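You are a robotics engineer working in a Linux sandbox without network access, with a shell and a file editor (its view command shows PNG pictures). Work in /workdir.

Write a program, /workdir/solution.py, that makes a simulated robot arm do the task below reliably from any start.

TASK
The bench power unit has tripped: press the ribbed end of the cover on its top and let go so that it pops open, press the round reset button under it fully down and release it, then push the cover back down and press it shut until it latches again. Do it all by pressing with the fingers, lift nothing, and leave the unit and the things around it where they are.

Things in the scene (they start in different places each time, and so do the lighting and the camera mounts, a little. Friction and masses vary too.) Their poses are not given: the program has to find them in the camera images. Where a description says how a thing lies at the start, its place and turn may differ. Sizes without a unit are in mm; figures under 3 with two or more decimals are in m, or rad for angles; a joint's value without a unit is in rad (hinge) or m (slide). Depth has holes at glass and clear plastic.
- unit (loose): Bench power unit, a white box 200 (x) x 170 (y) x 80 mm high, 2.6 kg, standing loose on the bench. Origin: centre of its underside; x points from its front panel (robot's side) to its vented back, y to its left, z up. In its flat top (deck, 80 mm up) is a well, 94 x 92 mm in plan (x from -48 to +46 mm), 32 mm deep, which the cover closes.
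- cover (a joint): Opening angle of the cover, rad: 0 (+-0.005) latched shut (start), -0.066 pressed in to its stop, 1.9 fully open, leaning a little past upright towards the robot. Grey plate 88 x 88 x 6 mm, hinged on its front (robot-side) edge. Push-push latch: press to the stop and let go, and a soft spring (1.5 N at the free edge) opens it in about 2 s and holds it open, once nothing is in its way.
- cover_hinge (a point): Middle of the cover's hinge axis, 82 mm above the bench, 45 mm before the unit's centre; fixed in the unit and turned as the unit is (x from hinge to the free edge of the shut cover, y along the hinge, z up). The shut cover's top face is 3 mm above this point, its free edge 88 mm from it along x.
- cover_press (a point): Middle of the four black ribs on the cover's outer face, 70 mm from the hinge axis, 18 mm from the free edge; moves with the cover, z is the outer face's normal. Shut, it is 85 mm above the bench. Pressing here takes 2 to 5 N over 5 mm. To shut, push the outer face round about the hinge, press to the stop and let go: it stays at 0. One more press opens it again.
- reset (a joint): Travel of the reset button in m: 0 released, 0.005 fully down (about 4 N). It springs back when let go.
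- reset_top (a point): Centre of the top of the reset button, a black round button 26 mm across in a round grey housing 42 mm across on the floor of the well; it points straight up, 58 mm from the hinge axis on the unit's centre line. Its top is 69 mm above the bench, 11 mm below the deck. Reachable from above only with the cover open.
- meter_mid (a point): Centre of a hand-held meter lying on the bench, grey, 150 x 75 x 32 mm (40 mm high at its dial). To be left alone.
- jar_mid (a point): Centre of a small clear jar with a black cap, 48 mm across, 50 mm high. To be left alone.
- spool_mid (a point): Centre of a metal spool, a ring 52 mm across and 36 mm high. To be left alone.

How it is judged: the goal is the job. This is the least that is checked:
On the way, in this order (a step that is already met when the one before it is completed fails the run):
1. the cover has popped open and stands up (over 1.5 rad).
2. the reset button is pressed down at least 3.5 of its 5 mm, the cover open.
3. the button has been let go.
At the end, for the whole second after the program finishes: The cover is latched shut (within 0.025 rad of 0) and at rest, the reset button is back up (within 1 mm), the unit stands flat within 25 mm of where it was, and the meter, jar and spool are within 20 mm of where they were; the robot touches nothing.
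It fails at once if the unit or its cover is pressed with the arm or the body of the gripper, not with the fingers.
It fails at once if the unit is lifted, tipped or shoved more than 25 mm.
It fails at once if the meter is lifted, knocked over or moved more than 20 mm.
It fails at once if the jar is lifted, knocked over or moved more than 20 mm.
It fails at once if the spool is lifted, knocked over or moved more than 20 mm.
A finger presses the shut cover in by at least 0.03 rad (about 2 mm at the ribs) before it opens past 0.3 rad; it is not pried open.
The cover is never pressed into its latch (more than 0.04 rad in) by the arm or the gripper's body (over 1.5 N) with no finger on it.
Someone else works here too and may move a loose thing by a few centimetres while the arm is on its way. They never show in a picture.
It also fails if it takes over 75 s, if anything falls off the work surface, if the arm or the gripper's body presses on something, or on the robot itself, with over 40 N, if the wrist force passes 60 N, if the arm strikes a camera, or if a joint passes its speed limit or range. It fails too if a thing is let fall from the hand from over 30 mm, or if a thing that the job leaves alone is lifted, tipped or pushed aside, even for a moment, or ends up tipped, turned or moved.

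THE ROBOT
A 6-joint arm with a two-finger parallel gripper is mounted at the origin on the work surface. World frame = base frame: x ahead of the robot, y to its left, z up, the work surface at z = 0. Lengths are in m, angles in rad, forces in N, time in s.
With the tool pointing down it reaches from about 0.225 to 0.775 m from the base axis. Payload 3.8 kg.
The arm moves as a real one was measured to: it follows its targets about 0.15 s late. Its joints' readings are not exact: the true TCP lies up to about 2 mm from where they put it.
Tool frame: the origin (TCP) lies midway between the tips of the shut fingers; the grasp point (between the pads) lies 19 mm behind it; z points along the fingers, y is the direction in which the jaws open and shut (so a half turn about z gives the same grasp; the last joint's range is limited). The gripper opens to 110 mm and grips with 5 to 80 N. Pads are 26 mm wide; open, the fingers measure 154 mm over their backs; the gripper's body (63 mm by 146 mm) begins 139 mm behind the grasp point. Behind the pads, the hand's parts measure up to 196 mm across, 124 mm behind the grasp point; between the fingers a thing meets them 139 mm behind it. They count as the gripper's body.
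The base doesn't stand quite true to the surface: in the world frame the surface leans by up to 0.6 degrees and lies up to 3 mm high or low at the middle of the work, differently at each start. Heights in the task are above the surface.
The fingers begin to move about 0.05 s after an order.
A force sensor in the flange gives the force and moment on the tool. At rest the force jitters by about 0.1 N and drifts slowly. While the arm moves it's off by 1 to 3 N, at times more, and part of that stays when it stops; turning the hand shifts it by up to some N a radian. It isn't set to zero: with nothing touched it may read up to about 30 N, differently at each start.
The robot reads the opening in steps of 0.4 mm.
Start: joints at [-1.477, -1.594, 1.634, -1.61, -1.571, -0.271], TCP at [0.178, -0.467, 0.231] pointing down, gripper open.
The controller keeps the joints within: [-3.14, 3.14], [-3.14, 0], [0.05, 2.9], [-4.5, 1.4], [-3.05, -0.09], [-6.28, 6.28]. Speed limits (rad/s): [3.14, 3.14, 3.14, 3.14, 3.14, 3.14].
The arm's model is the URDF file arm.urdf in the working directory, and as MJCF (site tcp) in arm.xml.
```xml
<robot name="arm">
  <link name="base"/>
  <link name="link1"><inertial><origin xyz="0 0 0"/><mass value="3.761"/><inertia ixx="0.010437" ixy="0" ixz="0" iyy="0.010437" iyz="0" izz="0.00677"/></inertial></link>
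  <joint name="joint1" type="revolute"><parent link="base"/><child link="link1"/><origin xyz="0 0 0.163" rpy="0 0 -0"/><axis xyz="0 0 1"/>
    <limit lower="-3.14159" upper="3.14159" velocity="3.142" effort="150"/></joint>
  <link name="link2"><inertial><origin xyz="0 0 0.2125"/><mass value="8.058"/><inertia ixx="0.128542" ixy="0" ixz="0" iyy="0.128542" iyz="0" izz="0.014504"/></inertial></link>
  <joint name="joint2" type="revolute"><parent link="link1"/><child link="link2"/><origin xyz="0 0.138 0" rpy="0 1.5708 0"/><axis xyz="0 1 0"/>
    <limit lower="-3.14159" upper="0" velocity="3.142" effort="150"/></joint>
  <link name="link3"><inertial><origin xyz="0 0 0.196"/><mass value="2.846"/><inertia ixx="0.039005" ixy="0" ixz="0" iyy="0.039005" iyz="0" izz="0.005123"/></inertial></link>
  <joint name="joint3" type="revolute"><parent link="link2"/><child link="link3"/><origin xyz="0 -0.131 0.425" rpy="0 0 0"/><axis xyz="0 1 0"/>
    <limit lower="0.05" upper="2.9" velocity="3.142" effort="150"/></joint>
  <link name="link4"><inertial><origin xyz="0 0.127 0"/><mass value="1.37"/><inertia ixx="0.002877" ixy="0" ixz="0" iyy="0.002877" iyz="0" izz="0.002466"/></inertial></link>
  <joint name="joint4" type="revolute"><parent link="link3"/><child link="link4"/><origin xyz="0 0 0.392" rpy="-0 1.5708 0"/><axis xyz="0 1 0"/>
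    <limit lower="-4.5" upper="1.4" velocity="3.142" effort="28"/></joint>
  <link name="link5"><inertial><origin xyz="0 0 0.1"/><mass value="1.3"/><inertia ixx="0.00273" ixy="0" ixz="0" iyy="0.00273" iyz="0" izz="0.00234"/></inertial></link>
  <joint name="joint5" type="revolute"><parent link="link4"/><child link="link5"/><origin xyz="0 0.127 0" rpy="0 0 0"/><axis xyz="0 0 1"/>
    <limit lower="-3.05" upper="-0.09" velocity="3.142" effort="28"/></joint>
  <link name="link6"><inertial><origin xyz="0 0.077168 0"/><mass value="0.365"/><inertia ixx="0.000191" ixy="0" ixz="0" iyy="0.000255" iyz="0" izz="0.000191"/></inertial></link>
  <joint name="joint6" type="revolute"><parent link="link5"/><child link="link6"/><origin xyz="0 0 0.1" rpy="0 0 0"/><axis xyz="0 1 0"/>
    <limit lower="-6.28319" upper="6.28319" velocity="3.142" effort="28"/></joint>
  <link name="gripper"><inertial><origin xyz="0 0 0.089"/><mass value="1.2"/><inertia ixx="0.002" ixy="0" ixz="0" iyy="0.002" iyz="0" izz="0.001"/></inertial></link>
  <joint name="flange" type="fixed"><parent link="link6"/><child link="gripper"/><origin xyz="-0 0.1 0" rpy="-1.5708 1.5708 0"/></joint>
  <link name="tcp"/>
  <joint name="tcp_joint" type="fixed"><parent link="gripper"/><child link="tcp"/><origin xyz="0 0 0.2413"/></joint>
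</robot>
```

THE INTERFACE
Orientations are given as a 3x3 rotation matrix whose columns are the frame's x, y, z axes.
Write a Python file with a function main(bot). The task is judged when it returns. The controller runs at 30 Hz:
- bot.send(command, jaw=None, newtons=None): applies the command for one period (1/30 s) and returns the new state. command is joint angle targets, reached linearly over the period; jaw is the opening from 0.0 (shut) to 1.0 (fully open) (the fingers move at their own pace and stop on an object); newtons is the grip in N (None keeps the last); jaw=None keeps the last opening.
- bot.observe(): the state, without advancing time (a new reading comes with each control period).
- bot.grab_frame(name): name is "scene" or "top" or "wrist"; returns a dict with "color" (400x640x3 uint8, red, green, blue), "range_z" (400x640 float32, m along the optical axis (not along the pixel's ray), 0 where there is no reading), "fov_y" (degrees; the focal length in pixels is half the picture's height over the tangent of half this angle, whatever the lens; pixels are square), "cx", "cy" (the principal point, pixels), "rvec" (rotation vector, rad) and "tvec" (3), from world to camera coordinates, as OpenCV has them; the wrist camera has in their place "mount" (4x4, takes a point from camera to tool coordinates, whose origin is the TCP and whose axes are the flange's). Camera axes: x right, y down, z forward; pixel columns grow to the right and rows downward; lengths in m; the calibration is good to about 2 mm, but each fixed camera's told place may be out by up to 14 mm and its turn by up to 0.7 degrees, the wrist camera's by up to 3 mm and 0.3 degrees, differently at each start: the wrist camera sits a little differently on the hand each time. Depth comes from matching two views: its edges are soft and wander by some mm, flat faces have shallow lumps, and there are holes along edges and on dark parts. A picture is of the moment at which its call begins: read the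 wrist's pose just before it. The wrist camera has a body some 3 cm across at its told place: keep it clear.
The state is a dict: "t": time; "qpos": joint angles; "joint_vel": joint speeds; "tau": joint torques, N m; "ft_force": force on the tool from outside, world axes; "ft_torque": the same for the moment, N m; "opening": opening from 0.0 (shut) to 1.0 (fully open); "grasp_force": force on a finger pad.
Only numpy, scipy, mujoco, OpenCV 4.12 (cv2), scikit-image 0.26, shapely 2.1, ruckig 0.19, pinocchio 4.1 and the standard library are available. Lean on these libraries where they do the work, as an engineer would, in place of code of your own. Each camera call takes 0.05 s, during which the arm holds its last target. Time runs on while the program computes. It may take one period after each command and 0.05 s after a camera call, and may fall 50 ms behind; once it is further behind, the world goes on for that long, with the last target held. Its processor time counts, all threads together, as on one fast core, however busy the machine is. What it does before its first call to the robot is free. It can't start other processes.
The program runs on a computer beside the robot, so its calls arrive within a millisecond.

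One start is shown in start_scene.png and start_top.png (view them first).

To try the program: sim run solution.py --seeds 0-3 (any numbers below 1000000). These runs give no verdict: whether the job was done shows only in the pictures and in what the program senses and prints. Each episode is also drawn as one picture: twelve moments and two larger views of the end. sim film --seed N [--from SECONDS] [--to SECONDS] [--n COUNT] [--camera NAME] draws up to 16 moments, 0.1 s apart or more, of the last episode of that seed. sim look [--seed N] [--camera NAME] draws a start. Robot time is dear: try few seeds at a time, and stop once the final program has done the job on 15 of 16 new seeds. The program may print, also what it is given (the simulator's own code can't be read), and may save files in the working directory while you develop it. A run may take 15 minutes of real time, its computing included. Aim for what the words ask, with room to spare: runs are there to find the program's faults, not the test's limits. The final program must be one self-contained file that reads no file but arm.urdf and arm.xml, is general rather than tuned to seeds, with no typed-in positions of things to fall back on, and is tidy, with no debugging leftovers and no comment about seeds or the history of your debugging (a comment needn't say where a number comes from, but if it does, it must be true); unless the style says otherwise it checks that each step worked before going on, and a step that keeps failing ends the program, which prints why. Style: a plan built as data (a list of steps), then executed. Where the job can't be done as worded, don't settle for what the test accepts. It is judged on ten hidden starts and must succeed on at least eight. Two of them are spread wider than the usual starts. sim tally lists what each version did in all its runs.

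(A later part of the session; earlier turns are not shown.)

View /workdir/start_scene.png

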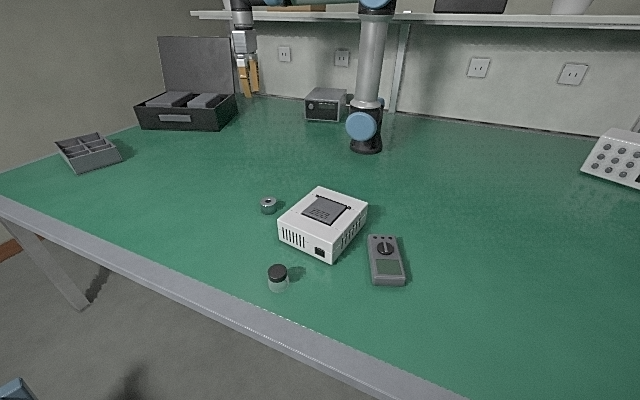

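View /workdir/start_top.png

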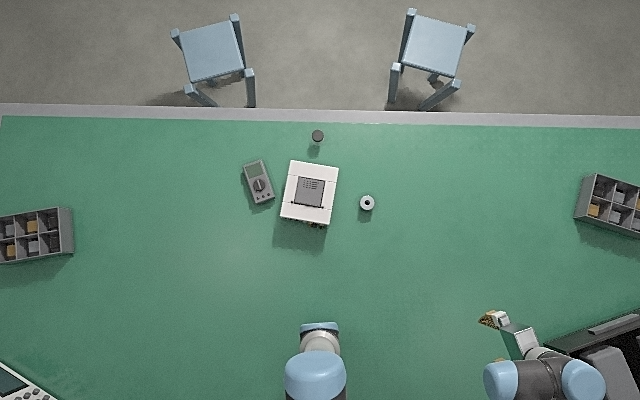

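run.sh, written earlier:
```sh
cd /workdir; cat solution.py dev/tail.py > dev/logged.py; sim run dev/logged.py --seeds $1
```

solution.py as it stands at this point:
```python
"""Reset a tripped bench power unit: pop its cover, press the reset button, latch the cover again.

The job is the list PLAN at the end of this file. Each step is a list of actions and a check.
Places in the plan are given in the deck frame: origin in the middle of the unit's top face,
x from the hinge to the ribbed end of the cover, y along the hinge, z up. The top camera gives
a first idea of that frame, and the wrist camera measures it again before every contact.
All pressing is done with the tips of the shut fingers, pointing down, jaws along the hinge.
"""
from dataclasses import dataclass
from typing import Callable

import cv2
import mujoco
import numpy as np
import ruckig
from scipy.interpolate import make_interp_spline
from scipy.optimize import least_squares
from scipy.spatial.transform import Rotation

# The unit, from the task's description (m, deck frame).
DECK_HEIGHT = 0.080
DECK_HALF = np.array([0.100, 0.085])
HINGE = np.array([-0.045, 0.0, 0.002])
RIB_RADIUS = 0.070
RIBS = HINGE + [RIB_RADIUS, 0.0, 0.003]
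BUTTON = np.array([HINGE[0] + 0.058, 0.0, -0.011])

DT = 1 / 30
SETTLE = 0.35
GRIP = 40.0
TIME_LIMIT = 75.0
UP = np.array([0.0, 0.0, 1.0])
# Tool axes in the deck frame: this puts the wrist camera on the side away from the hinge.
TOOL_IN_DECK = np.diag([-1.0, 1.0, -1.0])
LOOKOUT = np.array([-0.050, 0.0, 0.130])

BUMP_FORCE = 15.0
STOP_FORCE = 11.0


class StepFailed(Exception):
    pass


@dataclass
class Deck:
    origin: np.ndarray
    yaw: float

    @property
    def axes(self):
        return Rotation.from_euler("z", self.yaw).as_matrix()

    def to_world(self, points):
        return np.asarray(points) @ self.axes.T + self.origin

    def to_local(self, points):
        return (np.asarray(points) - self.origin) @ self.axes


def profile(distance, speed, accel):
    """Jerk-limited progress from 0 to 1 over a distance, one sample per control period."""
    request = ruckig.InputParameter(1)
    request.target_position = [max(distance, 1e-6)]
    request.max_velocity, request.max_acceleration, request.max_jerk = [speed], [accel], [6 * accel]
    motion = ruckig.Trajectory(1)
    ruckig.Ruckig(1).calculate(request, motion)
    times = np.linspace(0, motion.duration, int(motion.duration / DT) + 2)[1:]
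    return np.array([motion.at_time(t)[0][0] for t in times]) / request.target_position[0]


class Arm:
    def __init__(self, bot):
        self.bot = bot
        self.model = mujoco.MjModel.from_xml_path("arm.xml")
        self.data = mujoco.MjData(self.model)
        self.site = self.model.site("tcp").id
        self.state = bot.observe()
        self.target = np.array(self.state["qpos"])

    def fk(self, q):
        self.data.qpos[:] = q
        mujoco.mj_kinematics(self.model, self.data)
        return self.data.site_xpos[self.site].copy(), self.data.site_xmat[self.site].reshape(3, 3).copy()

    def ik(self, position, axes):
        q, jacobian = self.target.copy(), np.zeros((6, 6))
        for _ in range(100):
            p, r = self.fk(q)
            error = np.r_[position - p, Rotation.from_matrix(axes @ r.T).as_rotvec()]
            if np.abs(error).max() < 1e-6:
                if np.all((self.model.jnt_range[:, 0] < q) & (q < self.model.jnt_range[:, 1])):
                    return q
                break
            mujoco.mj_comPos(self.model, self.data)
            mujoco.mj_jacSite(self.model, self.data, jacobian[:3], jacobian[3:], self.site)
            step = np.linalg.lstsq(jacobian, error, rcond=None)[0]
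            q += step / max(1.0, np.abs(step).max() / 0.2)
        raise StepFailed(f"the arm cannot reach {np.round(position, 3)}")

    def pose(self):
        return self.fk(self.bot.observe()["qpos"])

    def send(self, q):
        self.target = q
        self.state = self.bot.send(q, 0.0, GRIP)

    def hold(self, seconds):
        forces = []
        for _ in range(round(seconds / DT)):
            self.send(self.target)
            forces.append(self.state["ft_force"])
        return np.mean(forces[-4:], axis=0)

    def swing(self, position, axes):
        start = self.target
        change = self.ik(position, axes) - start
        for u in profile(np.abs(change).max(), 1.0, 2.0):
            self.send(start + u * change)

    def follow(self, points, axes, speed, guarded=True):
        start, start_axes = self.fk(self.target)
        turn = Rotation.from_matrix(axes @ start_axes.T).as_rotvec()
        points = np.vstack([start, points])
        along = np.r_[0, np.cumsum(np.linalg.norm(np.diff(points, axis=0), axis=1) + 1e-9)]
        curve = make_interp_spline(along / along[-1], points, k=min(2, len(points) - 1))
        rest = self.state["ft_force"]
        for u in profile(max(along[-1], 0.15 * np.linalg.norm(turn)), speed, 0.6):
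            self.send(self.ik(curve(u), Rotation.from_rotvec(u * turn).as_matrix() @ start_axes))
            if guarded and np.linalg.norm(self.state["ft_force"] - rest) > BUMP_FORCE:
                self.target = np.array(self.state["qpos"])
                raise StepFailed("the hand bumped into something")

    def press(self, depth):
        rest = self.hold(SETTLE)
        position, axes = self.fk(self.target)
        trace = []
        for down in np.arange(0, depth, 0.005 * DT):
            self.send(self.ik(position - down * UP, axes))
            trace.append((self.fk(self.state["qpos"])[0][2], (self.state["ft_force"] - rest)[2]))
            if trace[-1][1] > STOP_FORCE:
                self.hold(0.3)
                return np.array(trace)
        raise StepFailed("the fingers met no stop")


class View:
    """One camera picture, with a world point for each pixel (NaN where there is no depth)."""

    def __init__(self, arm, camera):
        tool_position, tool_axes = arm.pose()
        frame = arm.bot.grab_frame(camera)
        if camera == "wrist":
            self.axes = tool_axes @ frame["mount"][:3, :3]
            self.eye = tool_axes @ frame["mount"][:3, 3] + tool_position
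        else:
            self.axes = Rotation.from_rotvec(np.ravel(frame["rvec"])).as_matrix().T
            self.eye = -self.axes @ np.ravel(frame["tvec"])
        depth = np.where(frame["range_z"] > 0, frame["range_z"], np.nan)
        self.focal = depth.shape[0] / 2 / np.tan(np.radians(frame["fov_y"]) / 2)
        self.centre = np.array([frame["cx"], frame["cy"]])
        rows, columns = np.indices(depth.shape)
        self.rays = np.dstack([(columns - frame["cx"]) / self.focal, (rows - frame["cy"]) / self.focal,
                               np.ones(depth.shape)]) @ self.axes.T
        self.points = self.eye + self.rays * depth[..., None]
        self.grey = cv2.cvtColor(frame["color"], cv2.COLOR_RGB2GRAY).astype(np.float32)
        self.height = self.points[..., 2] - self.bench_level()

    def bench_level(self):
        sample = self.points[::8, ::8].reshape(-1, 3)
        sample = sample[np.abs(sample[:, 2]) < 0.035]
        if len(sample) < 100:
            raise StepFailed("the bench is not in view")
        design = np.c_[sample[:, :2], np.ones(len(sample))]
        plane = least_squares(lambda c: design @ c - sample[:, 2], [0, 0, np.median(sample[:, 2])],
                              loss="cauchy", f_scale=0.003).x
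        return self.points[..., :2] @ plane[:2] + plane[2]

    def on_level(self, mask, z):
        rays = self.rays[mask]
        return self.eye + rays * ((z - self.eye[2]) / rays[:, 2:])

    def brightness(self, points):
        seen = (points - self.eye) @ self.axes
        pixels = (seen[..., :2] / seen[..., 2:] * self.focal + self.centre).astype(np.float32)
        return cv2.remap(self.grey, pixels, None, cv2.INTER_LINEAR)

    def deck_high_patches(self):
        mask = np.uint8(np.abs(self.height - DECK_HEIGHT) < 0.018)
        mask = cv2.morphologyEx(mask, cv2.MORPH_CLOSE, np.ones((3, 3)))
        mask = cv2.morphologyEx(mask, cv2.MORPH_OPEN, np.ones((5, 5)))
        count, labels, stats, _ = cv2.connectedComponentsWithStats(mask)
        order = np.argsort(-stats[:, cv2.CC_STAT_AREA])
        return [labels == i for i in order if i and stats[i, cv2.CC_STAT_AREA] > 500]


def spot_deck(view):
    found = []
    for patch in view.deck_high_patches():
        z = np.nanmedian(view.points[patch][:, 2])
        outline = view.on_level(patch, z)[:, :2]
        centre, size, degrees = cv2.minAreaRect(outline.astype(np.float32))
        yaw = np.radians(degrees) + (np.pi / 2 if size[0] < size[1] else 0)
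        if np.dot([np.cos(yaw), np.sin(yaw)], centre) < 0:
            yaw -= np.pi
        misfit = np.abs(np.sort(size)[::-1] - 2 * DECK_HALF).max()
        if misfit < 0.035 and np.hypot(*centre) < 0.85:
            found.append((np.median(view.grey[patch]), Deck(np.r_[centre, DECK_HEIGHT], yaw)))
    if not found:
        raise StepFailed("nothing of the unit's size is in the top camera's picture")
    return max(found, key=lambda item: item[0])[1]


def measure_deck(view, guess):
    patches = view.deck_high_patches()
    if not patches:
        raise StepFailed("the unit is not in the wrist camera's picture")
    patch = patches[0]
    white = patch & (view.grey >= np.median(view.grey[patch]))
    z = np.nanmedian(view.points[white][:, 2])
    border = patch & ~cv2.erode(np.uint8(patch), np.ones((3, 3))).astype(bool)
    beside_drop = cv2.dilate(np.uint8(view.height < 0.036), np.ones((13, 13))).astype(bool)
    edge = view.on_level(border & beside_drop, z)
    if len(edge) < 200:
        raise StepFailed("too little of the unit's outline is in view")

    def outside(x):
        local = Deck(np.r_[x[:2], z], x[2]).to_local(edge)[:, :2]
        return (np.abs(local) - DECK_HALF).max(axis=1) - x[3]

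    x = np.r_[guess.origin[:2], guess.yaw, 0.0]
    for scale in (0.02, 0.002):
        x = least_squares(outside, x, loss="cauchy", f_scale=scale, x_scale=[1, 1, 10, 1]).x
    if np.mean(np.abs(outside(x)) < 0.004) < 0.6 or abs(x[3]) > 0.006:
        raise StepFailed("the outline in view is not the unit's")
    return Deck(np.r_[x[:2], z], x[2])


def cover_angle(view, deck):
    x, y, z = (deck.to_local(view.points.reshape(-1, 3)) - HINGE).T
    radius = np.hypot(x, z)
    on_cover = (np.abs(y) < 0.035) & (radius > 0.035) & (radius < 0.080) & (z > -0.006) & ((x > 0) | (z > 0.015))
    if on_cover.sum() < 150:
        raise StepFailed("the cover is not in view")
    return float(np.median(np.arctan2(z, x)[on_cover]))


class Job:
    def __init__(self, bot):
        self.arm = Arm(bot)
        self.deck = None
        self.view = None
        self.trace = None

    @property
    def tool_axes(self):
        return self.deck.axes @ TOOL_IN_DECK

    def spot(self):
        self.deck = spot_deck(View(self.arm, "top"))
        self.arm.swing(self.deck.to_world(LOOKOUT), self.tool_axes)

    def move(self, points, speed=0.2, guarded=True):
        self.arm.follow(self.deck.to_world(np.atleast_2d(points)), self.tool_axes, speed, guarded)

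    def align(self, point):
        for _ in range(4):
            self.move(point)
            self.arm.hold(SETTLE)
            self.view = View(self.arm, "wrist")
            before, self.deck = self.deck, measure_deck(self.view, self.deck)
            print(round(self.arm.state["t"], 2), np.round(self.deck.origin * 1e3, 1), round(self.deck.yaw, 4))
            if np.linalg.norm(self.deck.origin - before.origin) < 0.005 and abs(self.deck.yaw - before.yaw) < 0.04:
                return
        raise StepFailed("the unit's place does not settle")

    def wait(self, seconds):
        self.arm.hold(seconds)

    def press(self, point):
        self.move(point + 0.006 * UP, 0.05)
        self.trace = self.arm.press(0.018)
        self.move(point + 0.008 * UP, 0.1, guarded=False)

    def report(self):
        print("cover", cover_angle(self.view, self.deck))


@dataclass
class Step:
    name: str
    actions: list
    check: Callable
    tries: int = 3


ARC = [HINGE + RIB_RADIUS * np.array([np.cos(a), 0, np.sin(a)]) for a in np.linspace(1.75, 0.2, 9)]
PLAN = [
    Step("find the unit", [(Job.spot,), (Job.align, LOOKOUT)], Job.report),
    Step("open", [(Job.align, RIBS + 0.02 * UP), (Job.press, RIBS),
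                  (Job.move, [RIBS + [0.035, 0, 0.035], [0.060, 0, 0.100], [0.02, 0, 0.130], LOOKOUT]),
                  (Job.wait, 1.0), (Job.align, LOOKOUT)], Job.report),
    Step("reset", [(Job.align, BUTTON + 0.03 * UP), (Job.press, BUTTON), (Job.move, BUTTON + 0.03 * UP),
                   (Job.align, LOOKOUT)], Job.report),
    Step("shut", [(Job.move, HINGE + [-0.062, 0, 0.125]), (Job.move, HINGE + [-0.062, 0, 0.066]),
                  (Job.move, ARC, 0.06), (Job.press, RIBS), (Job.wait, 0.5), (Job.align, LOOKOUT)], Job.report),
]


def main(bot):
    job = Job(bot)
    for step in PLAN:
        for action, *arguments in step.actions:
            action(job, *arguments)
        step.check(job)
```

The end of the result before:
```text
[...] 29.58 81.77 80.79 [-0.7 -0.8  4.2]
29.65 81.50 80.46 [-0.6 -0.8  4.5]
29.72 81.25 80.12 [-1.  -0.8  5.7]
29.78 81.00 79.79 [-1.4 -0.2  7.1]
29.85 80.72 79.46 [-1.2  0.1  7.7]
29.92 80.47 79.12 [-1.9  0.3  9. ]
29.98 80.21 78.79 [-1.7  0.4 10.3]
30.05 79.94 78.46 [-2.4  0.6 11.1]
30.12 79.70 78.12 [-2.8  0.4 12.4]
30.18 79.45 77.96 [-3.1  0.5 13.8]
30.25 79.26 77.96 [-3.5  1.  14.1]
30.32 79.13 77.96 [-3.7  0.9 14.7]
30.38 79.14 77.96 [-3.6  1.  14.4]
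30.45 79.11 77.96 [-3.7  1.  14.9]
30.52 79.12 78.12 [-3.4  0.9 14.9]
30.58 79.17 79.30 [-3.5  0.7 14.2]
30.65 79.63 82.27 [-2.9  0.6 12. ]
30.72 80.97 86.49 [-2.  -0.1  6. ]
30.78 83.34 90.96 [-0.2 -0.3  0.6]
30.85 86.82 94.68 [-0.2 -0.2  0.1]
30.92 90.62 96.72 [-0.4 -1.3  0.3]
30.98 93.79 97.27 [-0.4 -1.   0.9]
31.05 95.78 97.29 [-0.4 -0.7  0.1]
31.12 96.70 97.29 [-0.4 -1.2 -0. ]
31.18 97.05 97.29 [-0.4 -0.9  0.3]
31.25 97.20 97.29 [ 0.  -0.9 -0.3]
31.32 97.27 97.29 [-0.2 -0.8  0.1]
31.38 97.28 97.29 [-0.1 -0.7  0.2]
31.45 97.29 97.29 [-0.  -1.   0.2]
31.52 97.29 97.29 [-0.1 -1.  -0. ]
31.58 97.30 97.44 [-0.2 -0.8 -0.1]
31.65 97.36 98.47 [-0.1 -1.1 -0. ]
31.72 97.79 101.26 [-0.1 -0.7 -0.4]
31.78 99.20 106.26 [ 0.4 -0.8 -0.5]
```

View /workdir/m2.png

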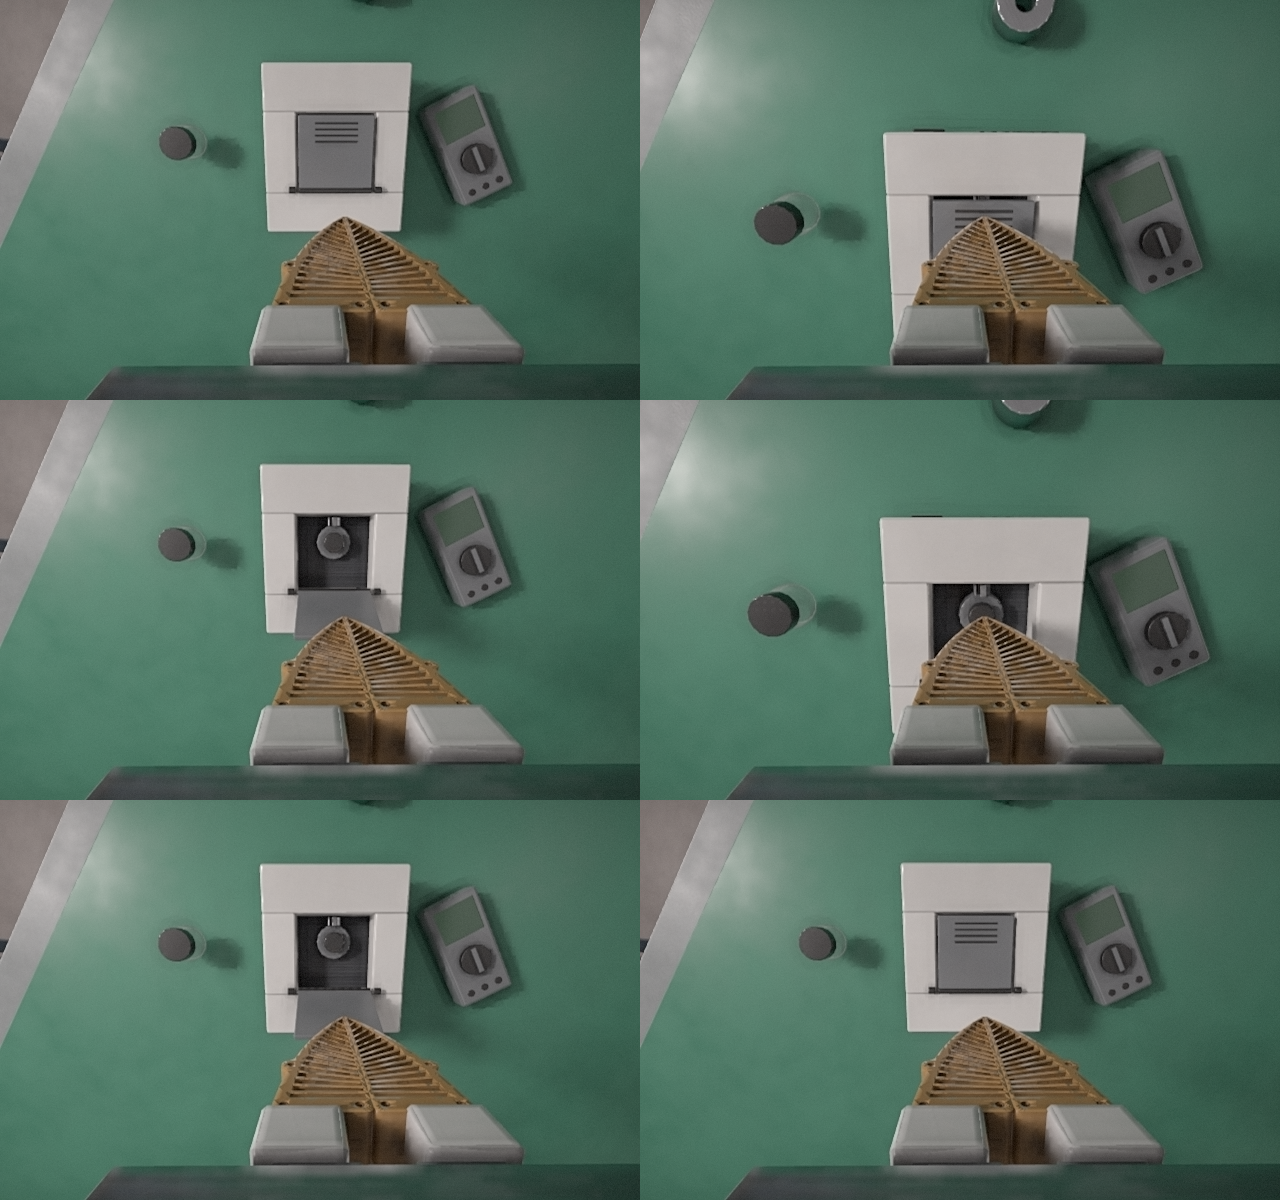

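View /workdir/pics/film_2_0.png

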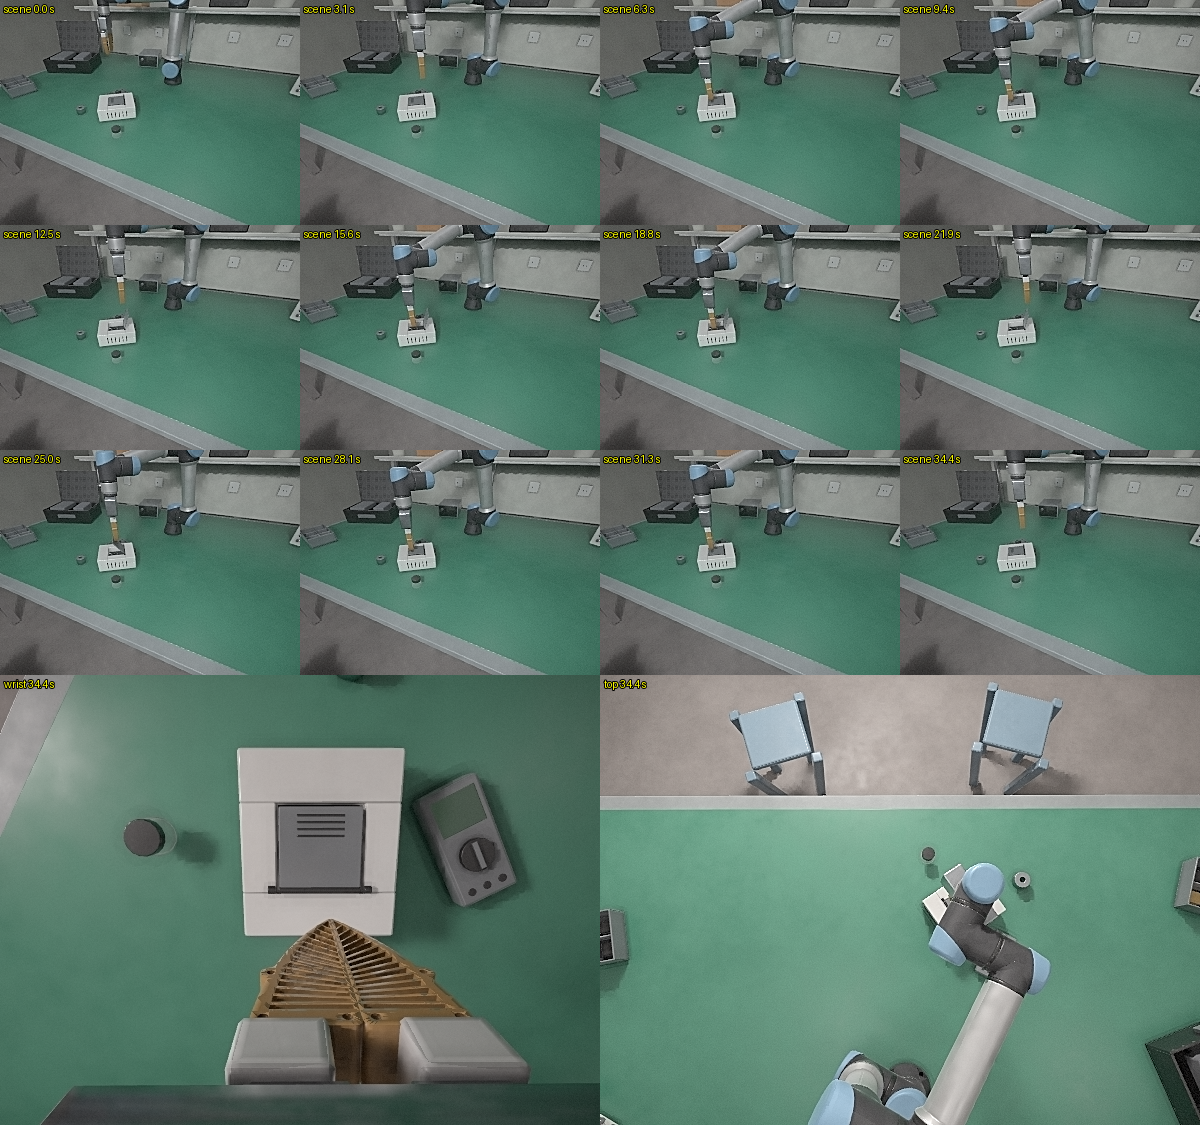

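```bash
cd /workdir; cat > dev/off.py <<'E'
import sys,pickle,numpy as np,cv2
sys.path.insert(0,'.')
import solution as S
class B:
    def __init__(s,fr): s.n,s.s,s.f=fr
    def observe(s): return s.s
    def grab_frame(s,n): return s.f
def view(fr): return S.View(S.Arm(B(fr)),fr[0])
def rect(v,d,z,k=3):
    x,y=np.meshgrid(np.arange(110,-110,-1/k)*1e-3,np.arange(95,-95,-1/k)*1e-3,indexing='ij')
    im=v.brightness(d.to_world(np.dstack([x,y,x*0+z])))
    im=cv2.cvtColor(np.uint8(255*(np.clip(im,0,255)/255)**.6),cv2.COLOR_GRAY2BGR)
    P=lambda x,y:(int(round((95-y)*k)),int(round((110-x)*k)))
    if z>-.005: cv2.rectangle(im,P(100,85),P(-100,-85),(0,0,255)); cv2.drawMarker(im,P(25,0),(0,255,0)); cv2.line(im,P(-45,60),P(-45,-60),(0,255,255))
    else: cv2.circle(im,P(13,0),13*k,(0,255,0))
    return im
if __name__=='__main__':
    log,fr=pickle.load(open(f'dev/log_{sys.argv[1]}.pkl','rb'))
    d=S.spot_deck(view(fr[0])); print(d); I=[]
    for i,z in ((2,0),(3,0),(4,-.011),(5,-.011)):
        v=view(fr[i]); d=S.measure_deck(v,d); I.append(rect(v,d,z))
        if z<0:
            L=d.to_local(v.points.reshape(-1,3)); r=np.hypot(L[:,0]-.013,L[:,1])
            for a in range(0,32,3):
                k=(r>a*1e-3)&(r<(a+3)*1e-3)&(L[:,2]<.005); print(a,k.sum(),np.round(np.percentile(L[k,2],[10,50,90])*1e3,1))
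    cv2.imwrite('m.png',np.vstack([np.hstack(I[:2]),np.hstack(I[2:])]))
E
python3 dev/off.py 24979
```

View /workdir/m.png

```text
Deck(origin=array([ 0.56191421, -0.17856336,  0.08      ]), yaw=np.float64(-0.9847574091737359))
0 20 [-11.6 -11.  -10.1]
3 59 [-11.8 -10.9  -9.6]
6 97 [-11.8 -11.2 -10.3]
9 134 [-13.9 -12.  -10.9]
12 156 [-20.2 -18.3 -14.6]
15 207 [-21. -20. -19.]
18 214 [-25.9 -21.7 -19.9]
21 226 [-31.2 -29.5 -23. ]
24 275 [-31.9 -30.9 -24.4]
27 320 [-32.1 -31.  -29.3]
30 362 [-32.1 -31.  -29. ]
0 14 [-12.3 -10.7  -7.1]
3 58 [-12.  -10.9  -7.4]
6 112 [-12.1 -11.1  -9.3]
9 198 [-18.8 -13.1 -11. ]
12 186 [-21.  -19.8 -16.9]
15 236 [-21.  -19.9 -18.6]
18 312 [-30.3 -23.  -15.5]
21 274 [-31.7 -30.6 -15.8]
24 330 [-32.1 -31.  -17. ]
27 337 [-32.  -31.1 -20.1]
30 348 [-32.  -31.1 -17.4]
```

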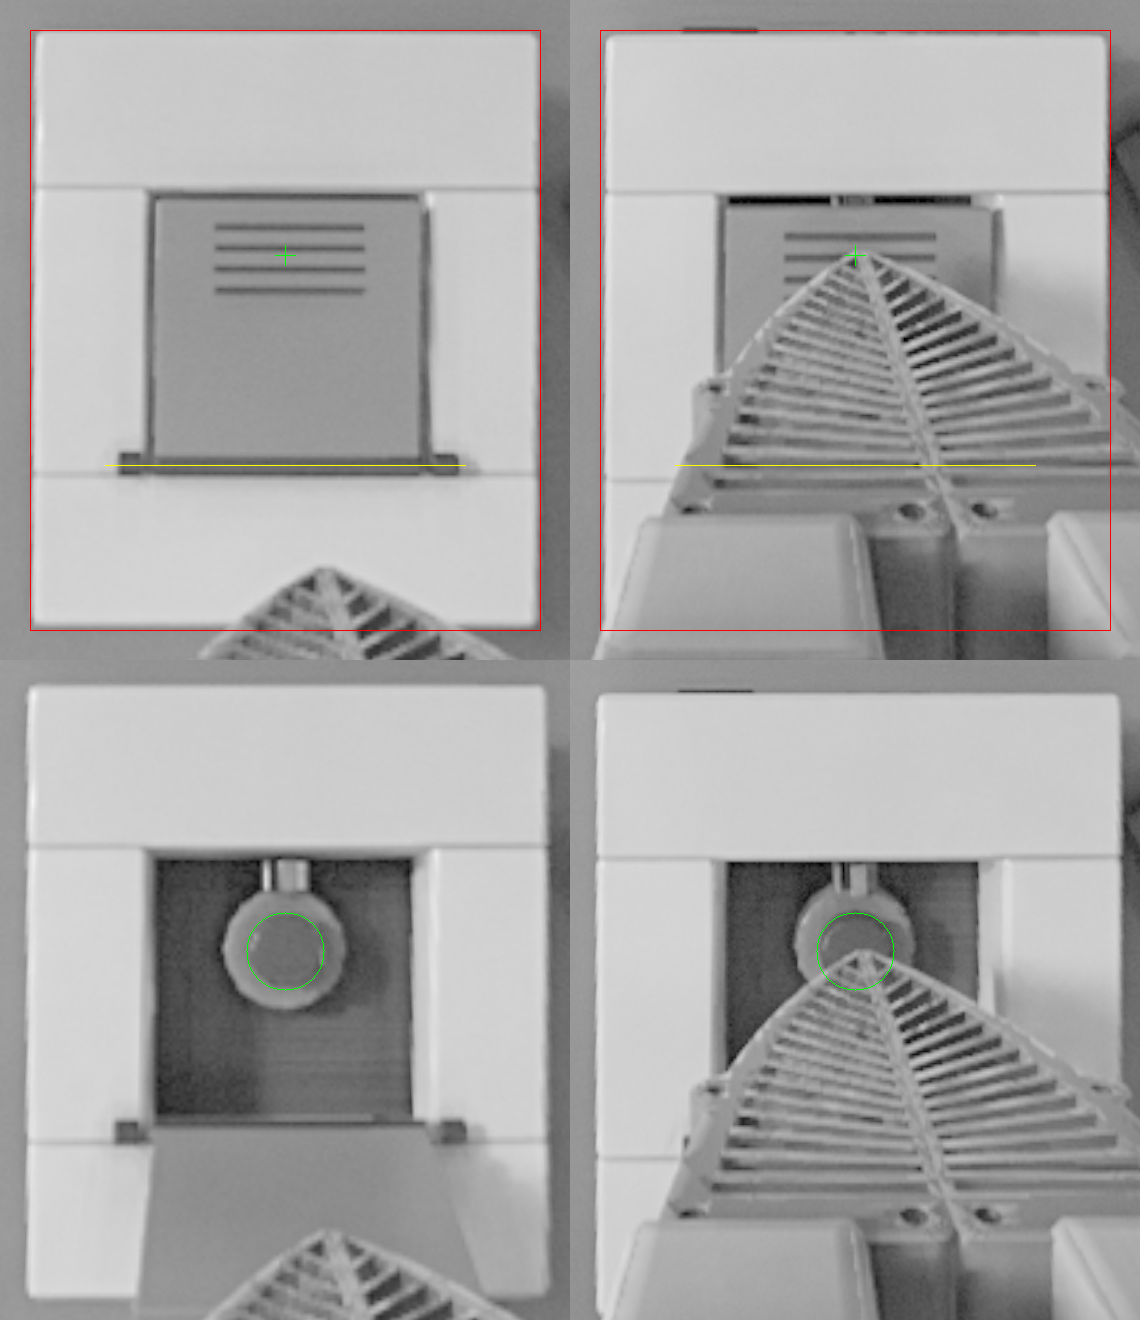

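```bash
cd /workdir; cat > solution.py <<'E'
"""Reset a tripped bench power unit: pop its cover, press the reset button, latch the cover again.

The job is the list PLAN near the end of this file; main() executes it step by step.
Places in the plan are in the deck frame: origin in the middle of the unit's top face, x from the
hinge towards the ribbed end of the cover, y along the hinge, z up. The top camera gives a first
idea of that frame; the wrist camera measures it anew after every step.
All pressing is done with the tips of the shut fingers, pointing down, jaws along the hinge.
"""
from dataclasses import dataclass
from typing import Callable, Optional

import cv2
import mujoco
import numpy as np
import ruckig
from scipy.interpolate import make_interp_spline
from scipy.optimize import least_squares
from scipy.spatial.transform import Rotation

UP = np.array([0.0, 0.0, 1.0])

# The unit (m, rad; points in the deck frame).
DECK_HEIGHT = 0.080
DECK_HALF = np.array([0.100, 0.085])
HINGE = np.array([-0.045, 0.0, 0.002])
RIB_RADIUS = 0.070
RIBS = HINGE + [RIB_RADIUS, 0.0, 0.003]
RIB_TRAVEL = 0.066 * RIB_RADIUS
BUTTON = HINGE + [0.058, 0.0, -0.013]
BUTTON_TRAVEL = 0.005
OPEN_ANGLE = 1.6
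SHUT_ANGLE = 0.15  # as the camera sees it: an unlatched cover springs far beyond this

# The hand. These tool axes put the wrist camera on the side away from the hinge.
TOOL_IN_DECK = np.diag([-1.0, 1.0, -1.0])
LOOKOUT = np.array([-0.050, 0.0, 0.130])  # above the cover's swing, with the whole deck in view
GRIP = 40.0

# Moving and pressing (s, m, N).
DT = 1 / 30
SETTLE = 0.35
BUMP_FORCE = 15.0
STOP_FORCE = 9.0  # well over the cover's and the button's springs, so only a hard stop reaches it
PRESS_SPEED = 0.005
PRESS_GAP = 0.006
PRESS_STROKE = 0.021

TRIES = 4
LAST_TRY_AT = 60.0  # leaves time to finish a try within the 75 s allowed


class StepFailed(Exception):
    """A step cannot go on or did not work; the message says why."""


@dataclass
class Deck:
    """The deck frame in the world."""
    origin: np.ndarray
    yaw: float

    @property
    def axes(self):
        return Rotation.from_euler("z", self.yaw).as_matrix()

    def to_world(self, points):
        return np.asarray(points) @ self.axes.T + self.origin

    def to_local(self, points):
        return (np.asarray(points) - self.origin) @ self.axes

    def agrees_with(self, other):
        return np.linalg.norm(self.origin - other.origin) < 0.006 and abs(self.yaw - other.yaw) < 0.05


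# ---------------------------------------------------------------- motion

def profile(distance, speed, accel):
    """Jerk-limited progress from 0 to 1 over a distance, one sample per control period."""
    request = ruckig.InputParameter(1)
    request.target_position = [max(distance, 1e-6)]
    request.max_velocity, request.max_acceleration, request.max_jerk = [speed], [accel], [6 * accel]
    motion = ruckig.Trajectory(1)
    ruckig.Ruckig(1).calculate(request, motion)
    times = np.linspace(0, motion.duration, int(motion.duration / DT) + 2)[1:]
    return np.array([motion.at_time(t)[0][0] for t in times]) / request.target_position[0]


class Arm:
    """Kinematics and moves in the world frame. The fingers are always kept shut."""

    def __init__(self, bot):
        self.bot = bot
        self.model = mujoco.MjModel.from_xml_path("arm.xml")
        self.data = mujoco.MjData(self.model)
        self.site = self.model.site("tcp").id
        self.state = bot.observe()
        self.target = np.array(self.state["qpos"])

    def fk(self, q):
        self.data.qpos[:] = q
        mujoco.mj_kinematics(self.model, self.data)
        return self.data.site_xpos[self.site].copy(), self.data.site_xmat[self.site].reshape(3, 3).copy()

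    def ik(self, position, axes):
        q, jacobian = self.target.copy(), np.zeros((6, 6))
        low, high = self.model.jnt_range.T
        for _ in range(100):
            at, at_axes = self.fk(q)
            error = np.r_[position - at, Rotation.from_matrix(axes @ at_axes.T).as_rotvec()]
            if np.abs(error).max() < 1e-6 and np.all((low < q) & (q < high)):
                return q
            mujoco.mj_comPos(self.model, self.data)
            mujoco.mj_jacSite(self.model, self.data, jacobian[:3], jacobian[3:], self.site)
            step = np.linalg.lstsq(jacobian, error, rcond=None)[0]
            q += step / max(1.0, np.abs(step).max() / 0.2)
        raise StepFailed(f"the arm cannot reach {np.round(position, 3)}")

    def pose(self):
        return self.fk(self.bot.observe()["qpos"])

    def send(self, q):
        self.target = q
        self.state = self.bot.send(q, 0.0, GRIP)

    def hold(self, seconds):
        """Stand still; returns the force reading at the end."""
        forces = []
        for _ in range(round(seconds / DT)):
            self.send(self.target)
            forces.append(self.state["ft_force"])
        return np.mean(forces[-4:], axis=0)

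    def swing(self, position, axes):
        """Move in joint space, for long moves and large turns high above the bench."""
        start = self.target
        change = self.ik(position, axes) - start
        for u in profile(np.abs(change).max(), 1.0, 2.0):
            self.send(start + u * change)

    def follow(self, points, axes, speed, guarded=True):
        """Move the fingertips on a smooth curve through the points; if guarded, stop at a bump."""
        start, start_axes = self.fk(self.target)
        turn = Rotation.from_matrix(axes @ start_axes.T).as_rotvec()
        points = np.vstack([start, points])
        along = np.r_[0, np.cumsum(np.linalg.norm(np.diff(points, axis=0), axis=1) + 1e-9)]
        curve = make_interp_spline(along / along[-1], points, k=min(2, len(points) - 1))
        rest = self.state["ft_force"]
        for u in profile(max(along[-1], 0.2 * np.linalg.norm(turn)), speed, 0.6):
            self.send(self.ik(curve(u), Rotation.from_rotvec(u * turn).as_matrix() @ start_axes))
            if guarded and np.linalg.norm(self.state["ft_force"] - rest) > BUMP_FORCE:
                self.target = np.array(self.state["qpos"])
                raise StepFailed("the hand bumped into something")

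    def press_to_stop(self):
        """Creep straight down until a hard stop is felt; returns where the fingertips met it."""
        rest = self.hold(SETTLE)
        start, axes = self.fk(self.target)
        for down in np.arange(0, PRESS_STROKE, PRESS_SPEED * DT):
            self.send(self.ik(start - down * UP, axes))
            if (self.state["ft_force"] - rest) @ UP > STOP_FORCE:
                stop, _ = self.pose()
                self.hold(SETTLE)
                return stop
        raise StepFailed("the fingers met no stop")


# ---------------------------------------------------------------- seeing

class View:
    """One picture, with a world point and a height above the bench for each pixel (NaN at holes)."""

    def __init__(self, arm, camera):
        tool_position, tool_axes = arm.pose()
        frame = arm.bot.grab_frame(camera)
        if camera == "wrist":
            self.axes = tool_axes @ frame["mount"][:3, :3]
            self.eye = tool_axes @ frame["mount"][:3, 3] + tool_position
        else:
            self.axes = Rotation.from_rotvec(np.ravel(frame["rvec"])).as_matrix().T
            self.eye = -self.axes @ np.ravel(frame["tvec"])
        depth = np.where(frame["range_z"] > 0, frame["range_z"], np.nan)
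        self.focal = depth.shape[0] / 2 / np.tan(np.radians(frame["fov_y"]) / 2)
        self.centre = np.array([frame["cx"], frame["cy"]])
        rows, columns = np.indices(depth.shape)
        self.rays = np.dstack([(columns - frame["cx"]) / self.focal, (rows - frame["cy"]) / self.focal,
                               np.ones(depth.shape)]) @ self.axes.T
        self.points = self.eye + self.rays * depth[..., None]
        self.grey = cv2.cvtColor(frame["color"], cv2.COLOR_RGB2GRAY).astype(np.float32)
        self.height = self.points[..., 2] - self.bench_level()

    def bench_level(self):
        sample = self.points[::8, ::8].reshape(-1, 3)
        sample = sample[np.abs(sample[:, 2]) < 0.035]
        if len(sample) < 100:
            raise StepFailed("the bench is not in view")
        design = np.c_[sample[:, :2], np.ones(len(sample))]
        plane = least_squares(lambda c: design @ c - sample[:, 2], [0, 0, np.median(sample[:, 2])],
                              loss="cauchy", f_scale=0.003).x
        return self.points[..., :2] @ plane[:2] + plane[2]

    def on_level(self, mask, z):
        """Where the rays of the masked pixels meet the level z."""
        rays = self.rays[mask]
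        return self.eye + rays * ((z - self.eye[2]) / rays[:, 2:])

    def brightness(self, grid):
        """Grey values at a two-dimensional grid of world points."""
        seen = (grid - self.eye) @ self.axes
        pixels = (seen[..., :2] / seen[..., 2:] * self.focal + self.centre).astype(np.float32)
        return cv2.remap(self.grey, pixels, None, cv2.INTER_LINEAR)

    def deck_high_patches(self):
        """Masks of the surfaces that lie as high as the deck, largest first."""
        mask = np.uint8(np.abs(self.height - DECK_HEIGHT) < 0.018)
        mask = cv2.morphologyEx(mask, cv2.MORPH_CLOSE, np.ones((3, 3)))
        mask = cv2.morphologyEx(mask, cv2.MORPH_OPEN, np.ones((5, 5)))
        _, labels, stats, _ = cv2.connectedComponentsWithStats(mask)
        areas = stats[:, cv2.CC_STAT_AREA]
        return [labels == i for i in np.argsort(-areas) if i and areas[i] > 500]


def spot_deck(view):
    """Rough deck frame: the whitest patch within reach that has the deck's height and size."""
    found = []
    for patch in view.deck_high_patches():
        plan = view.on_level(patch, np.nanmedian(view.points[patch][:, 2]))[:, :2]
        centre, size, degrees = cv2.minAreaRect(plan.astype(np.float32))
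        yaw = np.radians(degrees) + (np.pi / 2 if size[0] < size[1] else 0)
        if np.dot([np.cos(yaw), np.sin(yaw)], centre) < 0:
            yaw -= np.pi
        misfit = np.abs(np.sort(size)[::-1] - 2 * DECK_HALF).max()
        if misfit < 0.04 and np.hypot(*centre) < 0.85:
            found.append((np.median(view.grey[patch]), Deck(np.r_[centre, DECK_HEIGHT], yaw)))
    if not found:
        raise StepFailed("nothing of the unit's size is in the top camera's picture")
    return max(found, key=lambda item: item[0])[1]


def measure_deck(view, guess):
    """Fit the deck's rectangle to the edges where the largest deck-high patch drops to the bench."""
    patches = view.deck_high_patches()
    if not patches:
        raise StepFailed("the unit is not in the wrist camera's picture")
    patch = patches[0]
    white = patch & (view.grey >= np.median(view.grey[patch]))
    z = np.nanmedian(view.points[white][:, 2])
    border = patch & ~cv2.erode(np.uint8(patch), np.ones((3, 3))).astype(bool)
    beside_drop = cv2.dilate(np.uint8(view.height < 0.036), np.ones((13, 13))).astype(bool)
    edge = view.on_level(border & beside_drop, z)
    if len(edge) < 200:
        raise StepFailed("too little of the unit's outline is in view")

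    def misfit(fit):
        x, y, yaw, margin = fit  # the margin takes up the softness of depth edges
        local = Deck(np.array([x, y, z]), yaw).to_local(edge)[:, :2]
        return (np.abs(local) - DECK_HALF).max(axis=1) - margin

    def refine(fit):
        for scale in (0.02, 0.002):
            fit = least_squares(misfit, fit, loss="cauchy", f_scale=scale, x_scale=[1, 1, 10, 1]).x
        return fit

    for turn in (0.0, np.pi / 2):
        fit = refine(np.r_[guess.origin[:2], guess.yaw + turn, 0.0])
        if np.mean(np.abs(misfit(fit)) < 0.004) > 0.7 and abs(fit[3]) < 0.005:
            return Deck(np.r_[fit[:2], z], fit[2])
    raise StepFailed("the outline in view is not the unit's")


def hinge_is_at_front(view, deck):
    """The hinge's two black knuckles tell the deck's front from its back."""
    x, y = np.meshgrid(np.linspace(-0.002, 0.002, 5), np.outer([-1, 1], np.linspace(0.049, 0.054, 6)).ravel())
    knuckles = HINGE + np.dstack([x, y, np.full_like(x, 0.002)])
    front, back = (view.brightness(deck.to_world(knuckles * [side, 1, 1])).mean() for side in (1, -1))
    return front < back


def cover_angle(view, deck):
    x, y, z = (deck.to_local(view.points.reshape(-1, 3)) - HINGE).T
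    radius = np.hypot(x, z)
    above_unit = z > np.where(x > 0, -0.006, 0.015)
    on_cover = above_unit & (np.abs(y) < 0.035) & (radius > 0.035) & (radius < 0.080)
    if on_cover.sum() < 150:
        raise StepFailed("the cover is not in view")
    return float(np.median(np.arctan2(z[on_cover], x[on_cover])))


def button_looks_stuck(view, deck):
    offset = deck.to_local(view.points.reshape(-1, 3)) - BUTTON
    heights = offset[np.hypot(offset[:, 0], offset[:, 1]) < 0.009, 2]
    return len(heights) > 30 and np.median(heights) < -0.6 * BUTTON_TRAVEL


# ---------------------------------------------------------------- actions and checks

class Job:
    """What is known about the unit, and the actions and checks that the plan is made of."""

    def __init__(self, bot):
        self.arm = Arm(bot)
        self.deck = None
        self.view = None  # the latest picture from the lookout
        self.stops = {}  # for each thing pressed, the height in the deck frame of the stop that was felt

    @property
    def tool_axes(self):
        return self.deck.axes @ TOOL_IN_DECK

    def go_to_lookout(self):
        self.arm.swing(self.deck.to_world(LOOKOUT), self.tool_axes)
        self.arm.hold(SETTLE)

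    def spot_unit(self):
        self.deck = spot_deck(View(self.arm, "top"))

    def survey(self):
        """Measure the deck frame from the lookout, until two measurements agree."""
        for _ in range(4):
            self.go_to_lookout()
            self.view = View(self.arm, "wrist")
            before, self.deck = self.deck, measure_deck(self.view, self.deck)
            if self.deck.agrees_with(before):
                return
        raise StepFailed("the unit's place does not settle")

    def face_hinge(self):
        if not hinge_is_at_front(self.view, self.deck):
            self.deck = Deck(self.deck.origin, self.deck.yaw + np.pi)
            self.survey()

    def confirm_place(self):
        self.arm.hold(SETTLE)
        if not measure_deck(View(self.arm, "wrist"), self.deck).agrees_with(self.deck):
            raise StepFailed("the unit has been moved")

    def move(self, points, speed=0.2, guarded=True):
        self.arm.follow(self.deck.to_world(np.atleast_2d(points)), self.tool_axes, speed, guarded)

    def wait(self, seconds):
        self.arm.hold(seconds)

    def press(self, name, point):
        """Press at the point down to the stop, and let go."""
        self.move(point + PRESS_GAP * UP, 0.05)
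        self.stops[name] = self.deck.to_local(self.arm.press_to_stop())[2]
        self.move(point + PRESS_GAP * UP, 0.1, guarded=False)

    def back_off(self):
        """Rise straight up to the lookout's height and give the cover time to come to rest."""
        position, axes = self.arm.fk(self.arm.target)
        position[2] = max(position[2], DECK_HEIGHT + LOOKOUT[2])
        self.arm.follow([position], axes, 0.15, guarded=False)
        self.arm.hold(1.0)

    def check_hinge_found(self):
        if not hinge_is_at_front(self.view, self.deck):
            raise StepFailed("cannot tell which end the hinge is at")

    def check_cover_open(self):
        angle = cover_angle(self.view, self.deck)
        if angle < OPEN_ANGLE:
            raise StepFailed(f"the cover is not open (at {angle:.2f} rad)")

    def check_cover_shut(self):
        angle = cover_angle(self.view, self.deck)
        if angle > SHUT_ANGLE:
            raise StepFailed(f"the cover is not shut (at {angle:.2f} rad)")

    def check_button_pressed(self):
        """The button's stop is compared with the cover's, so the hand's height error drops out."""
        if "button" not in self.stops:
            raise StepFailed("the button has not been pressed")
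        expected = (BUTTON[2] - BUTTON_TRAVEL) - (RIBS[2] - RIB_TRAVEL)
        error = self.stops["button"] - self.stops["cover"] - expected
        if abs(error) > 0.003:
            raise StepFailed(f"the fingers stopped {1000 * error:+.1f} mm from the end of the button's travel")
        if button_looks_stuck(self.view, self.deck):
            raise StepFailed("the button has not come back up")


# ---------------------------------------------------------------- the plan

@dataclass
class Step:
    name: str
    needs: Optional[Callable]  # must pass before the actions are begun
    actions: list  # (Job method, arguments...), ending with a fresh survey for the check
    check: Callable  # must pass before the next step


# Away from the hinge and up, out of the cover's swing, then over to the lookout.
WAY_OUT = [RIBS + [0.035, 0, 0.035], [0.060, 0, 0.100], [0.020, 0, LOOKOUT[2]], LOOKOUT]
BEHIND_OPEN_COVER = HINGE + [-0.062, 0, 0.066]
CLOSING_ARC = [HINGE + RIB_RADIUS * np.array([np.cos(a), 0, np.sin(a)]) for a in np.linspace(1.75, 0.2, 9)]

PLAN = [
    Step("find the unit", None, [
        (Job.spot_unit,),
        (Job.survey,),
        (Job.face_hinge,),
    ], Job.check_hinge_found),
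    Step("pop the cover open", Job.check_cover_shut, [
        (Job.move, RIBS + 0.020 * UP),
        (Job.confirm_place,),
        (Job.press, "cover", RIBS),
        (Job.move, WAY_OUT),
        (Job.wait, 1.0),
        (Job.survey,),
    ], Job.check_cover_open),
    Step("press and release the reset button", Job.check_cover_open, [
        (Job.move, BUTTON + 0.030 * UP),
        (Job.confirm_place,),
        (Job.press, "button", BUTTON),
        (Job.move, [BUTTON + 0.040 * UP, LOOKOUT]),
        (Job.survey,),
    ], Job.check_button_pressed),
    Step("push the cover down and latch it", Job.check_cover_open, [
        (Job.move, [BEHIND_OPEN_COVER[0], 0, LOOKOUT[2]]),
        (Job.move, BEHIND_OPEN_COVER, 0.06),
        (Job.move, CLOSING_ARC, 0.06),
        (Job.press, "cover", RIBS),
        (Job.move, WAY_OUT),
        (Job.survey,),
    ], Job.check_cover_shut),
]


def problem_with(job, actions):
    """Run the actions in turn; returns why one of them failed, or None."""
    try:
        for action, *arguments in actions:
            if action:
                action(job, *arguments)
    except StepFailed as failure:
        return str(failure)
    return None


def execute(job, step):
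    """Try a step until its check passes; returns the last problem if it never does."""
    problem = "no time is left"
    for _ in range(TRIES):
        if job.arm.state["t"] > LAST_TRY_AT:
            break
        problem = problem_with(job, [(step.needs,), *step.actions, (step.check,)])
        if problem is None:
            return None
        print(f"{step.name}: {problem}")
        # Look again before repeating: the step may have worked after all, and a press too many undoes it.
        problem_with(job, [(Job.back_off,)])
        if step.needs and problem_with(job, [(Job.survey,), (step.check,)]) is None:
            return None
    return problem


def main(bot):
    job = Job(bot)
    for step in PLAN:
        problem = execute(job, step)
        if problem:
            print(f"Giving up at '{step.name}': {problem}")
            return
        print(f"{job.arm.state['t']:.1f} s, done: {step.name}")
E
cat >> dev/tail.py <<'E'

_ex=execute
def execute(job,step):
    r=_ex(job,step)
    try: print('   ',np.round(job.deck.origin*1e3,1),round(np.degrees(job.deck.yaw),1),'cover',round(cover_angle(job.view,job.deck),2),{k:round(float(v)*1e3,1) for k,v in job.stops.items()})
    except Exception as e: print(e)
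    return r
E
python3 - <<'E'
import sys,pickle,numpy as np,time
sys.path.insert(0,'dev')
from off import *
log,fr=pickle.load(open('dev/log_24979.pkl','rb'))
d0=S.measure_deck(view(fr[2]),S.spot_deck(view(fr[0])))
rng=np.random.default_rng(0)
for i in (1,2,3,4,5):
    v=view(fr[i]); ref=S.measure_deck(v,d0); bad=0;fail=0;t=time.time()
    for k in range(40):
        g=S.Deck(d0.origin+np.r_[rng.uniform(-.06,.06,2),0],d0.yaw+rng.uniform(-.4,.4))
        try: bad+=not S.measure_deck(v,g).agrees_with(ref)
        except S.StepFailed: fail+=1
    print(i,bad,fail,(time.time()-t)/40,S.hinge_is_at_front(v,d0),S.hinge_is_at_front(v,S.Deck(d0.origin,d0.yaw+np.pi)),S.button_looks_stuck(v,d0))
print(S.measure_deck(view(fr[2]),S.Deck(d0.origin,d0.yaw+np.pi/2)),d0)
E
sh dev/run.sh 1-4
```

```text
1 0 0 0.00877637267112732 True False False
2 0 0 0.008098840713500977 True False False
3 1 0 0.007517993450164795 True False False
4 0 1 0.007748764753341675 True False False
5 0 1 0.008010083436965942 True False False
Deck(origin=array([ 0.55819696, -0.18204399,  0.08432321]), yaw=np.float64(2.1772485952639897)) Deck(origin=array([ 0.55819696, -0.182044  ,  0.08432321]), yaw=np.float64(-0.9643440555756587))
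seed 1: ran (33.7 s)
  peaks (forces smoothed over 0.04 s; joint_speed as a share of its limit): {'wrist_N': 13.83, 'joint_speed': 0.32}
  printed:
        [622.8 104.5  80.7] 19.5 cover 0.05 {}
    3.4 s, done: find the unit
        [623.  104.4  80.5] 19.5 cover 1.83 {'cover': -2.4}
    12.7 s, done: pop the cover open
        [622.9 104.4  80.4] 19.4 cover 1.83 {'cover': -2.4, 'button': -17.7}
    20.7 s, done: press and release the reset button
        [623.1 104.6  80.7] 19.5 cover 0.04 {'cover': -2.4, 'button': -17.7}
    32.4 s, done: push the cover down and latch it
    log 53036
seed 2: ran (33.07 s)
  peaks (forces smoothed over 0.04 s; joint_speed as a share of its limit): {'wrist_N': 14.72, 'joint_speed': 0.32}
  printed:
        [ 473.1 -103.6   79.3] -27.9 cover 0.05 {}
    2.9 s, done: find the unit
        [ 473.4 -103.8   79.3] -28.0 cover 1.85 {'cover': -2.3}
    12.2 s, done: pop the cover open
        [ 473.4 -103.7   79.3] -28.0 cover 1.85 {'cover': -2.3, 'button': -17.7}
    20.1 s, done: press and release the reset button
        [ 473.3 -103.7   79.3] -27.9 cover 0.04 {'cover': -2.4, 'button': -17.7}
    31.7 s, done: push the cover down and latch it
    log 11794
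seed 3: ran (33.53 s)
  peaks (forces smoothed over 0.04 s; joint_speed as a share of its limit): {'wrist_N': 14.66, 'joint_speed': 0.31}
  printed:
        [ 485.7 -224.9   78.4] 14.8 cover 0.05 {}
    2.5 s, done: find the unit
        [ 485.7 -225.1   78.5] 14.9 cover 1.86 {'cover': -3.5}
    12.1 s, done: pop the cover open
        [ 486.  -225.1   78.5] 14.9 cover 1.86 {'cover': -3.5, 'button': -19.0}
    20.3 s, done: press and release the reset button
        [ 485.9 -225.    78.4] 14.8 cover 0.04 {'cover': -3.7, 'button': -19.0}
    32.2 s, done: push the cover down and latch it
    log 23827
seed 4: ran (30.97 s)
  peaks (forces smoothed over 0.04 s; joint_speed as a share of its limit): {'wrist_N': 14.1, 'joint_speed': 0.31}
  printed:
        [634.6  32.   79.7] 1.0 cover 0.05 {}
    3.2 s, done: find the unit
        [634.2  32.   79.5] 0.8 cover 1.84 {'cover': 1.5}
    11.7 s, done: pop the cover open
        [634.7  32.1  79.5] 0.8 cover 1.85 {'cover': 1.5, 'button': -13.4}
    18.8 s, done: press and release the reset button
        [634.1  31.9  79.7] 1.0 cover 0.04 {'cover': 1.5, 'button': -13.4}
    29.6 s, done: push the cover down and latch it
    log 39003
seed 1 drawn, picture: /workdir/pics/film_6_1.png
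seed 2 drawn, picture: /workdir/pics/film_6_2.png
seed 3 drawn, picture: /workdir/pics/film_6_3.png
seed 4 drawn, picture: /workdir/pics/film_6_4.png
4 run
```

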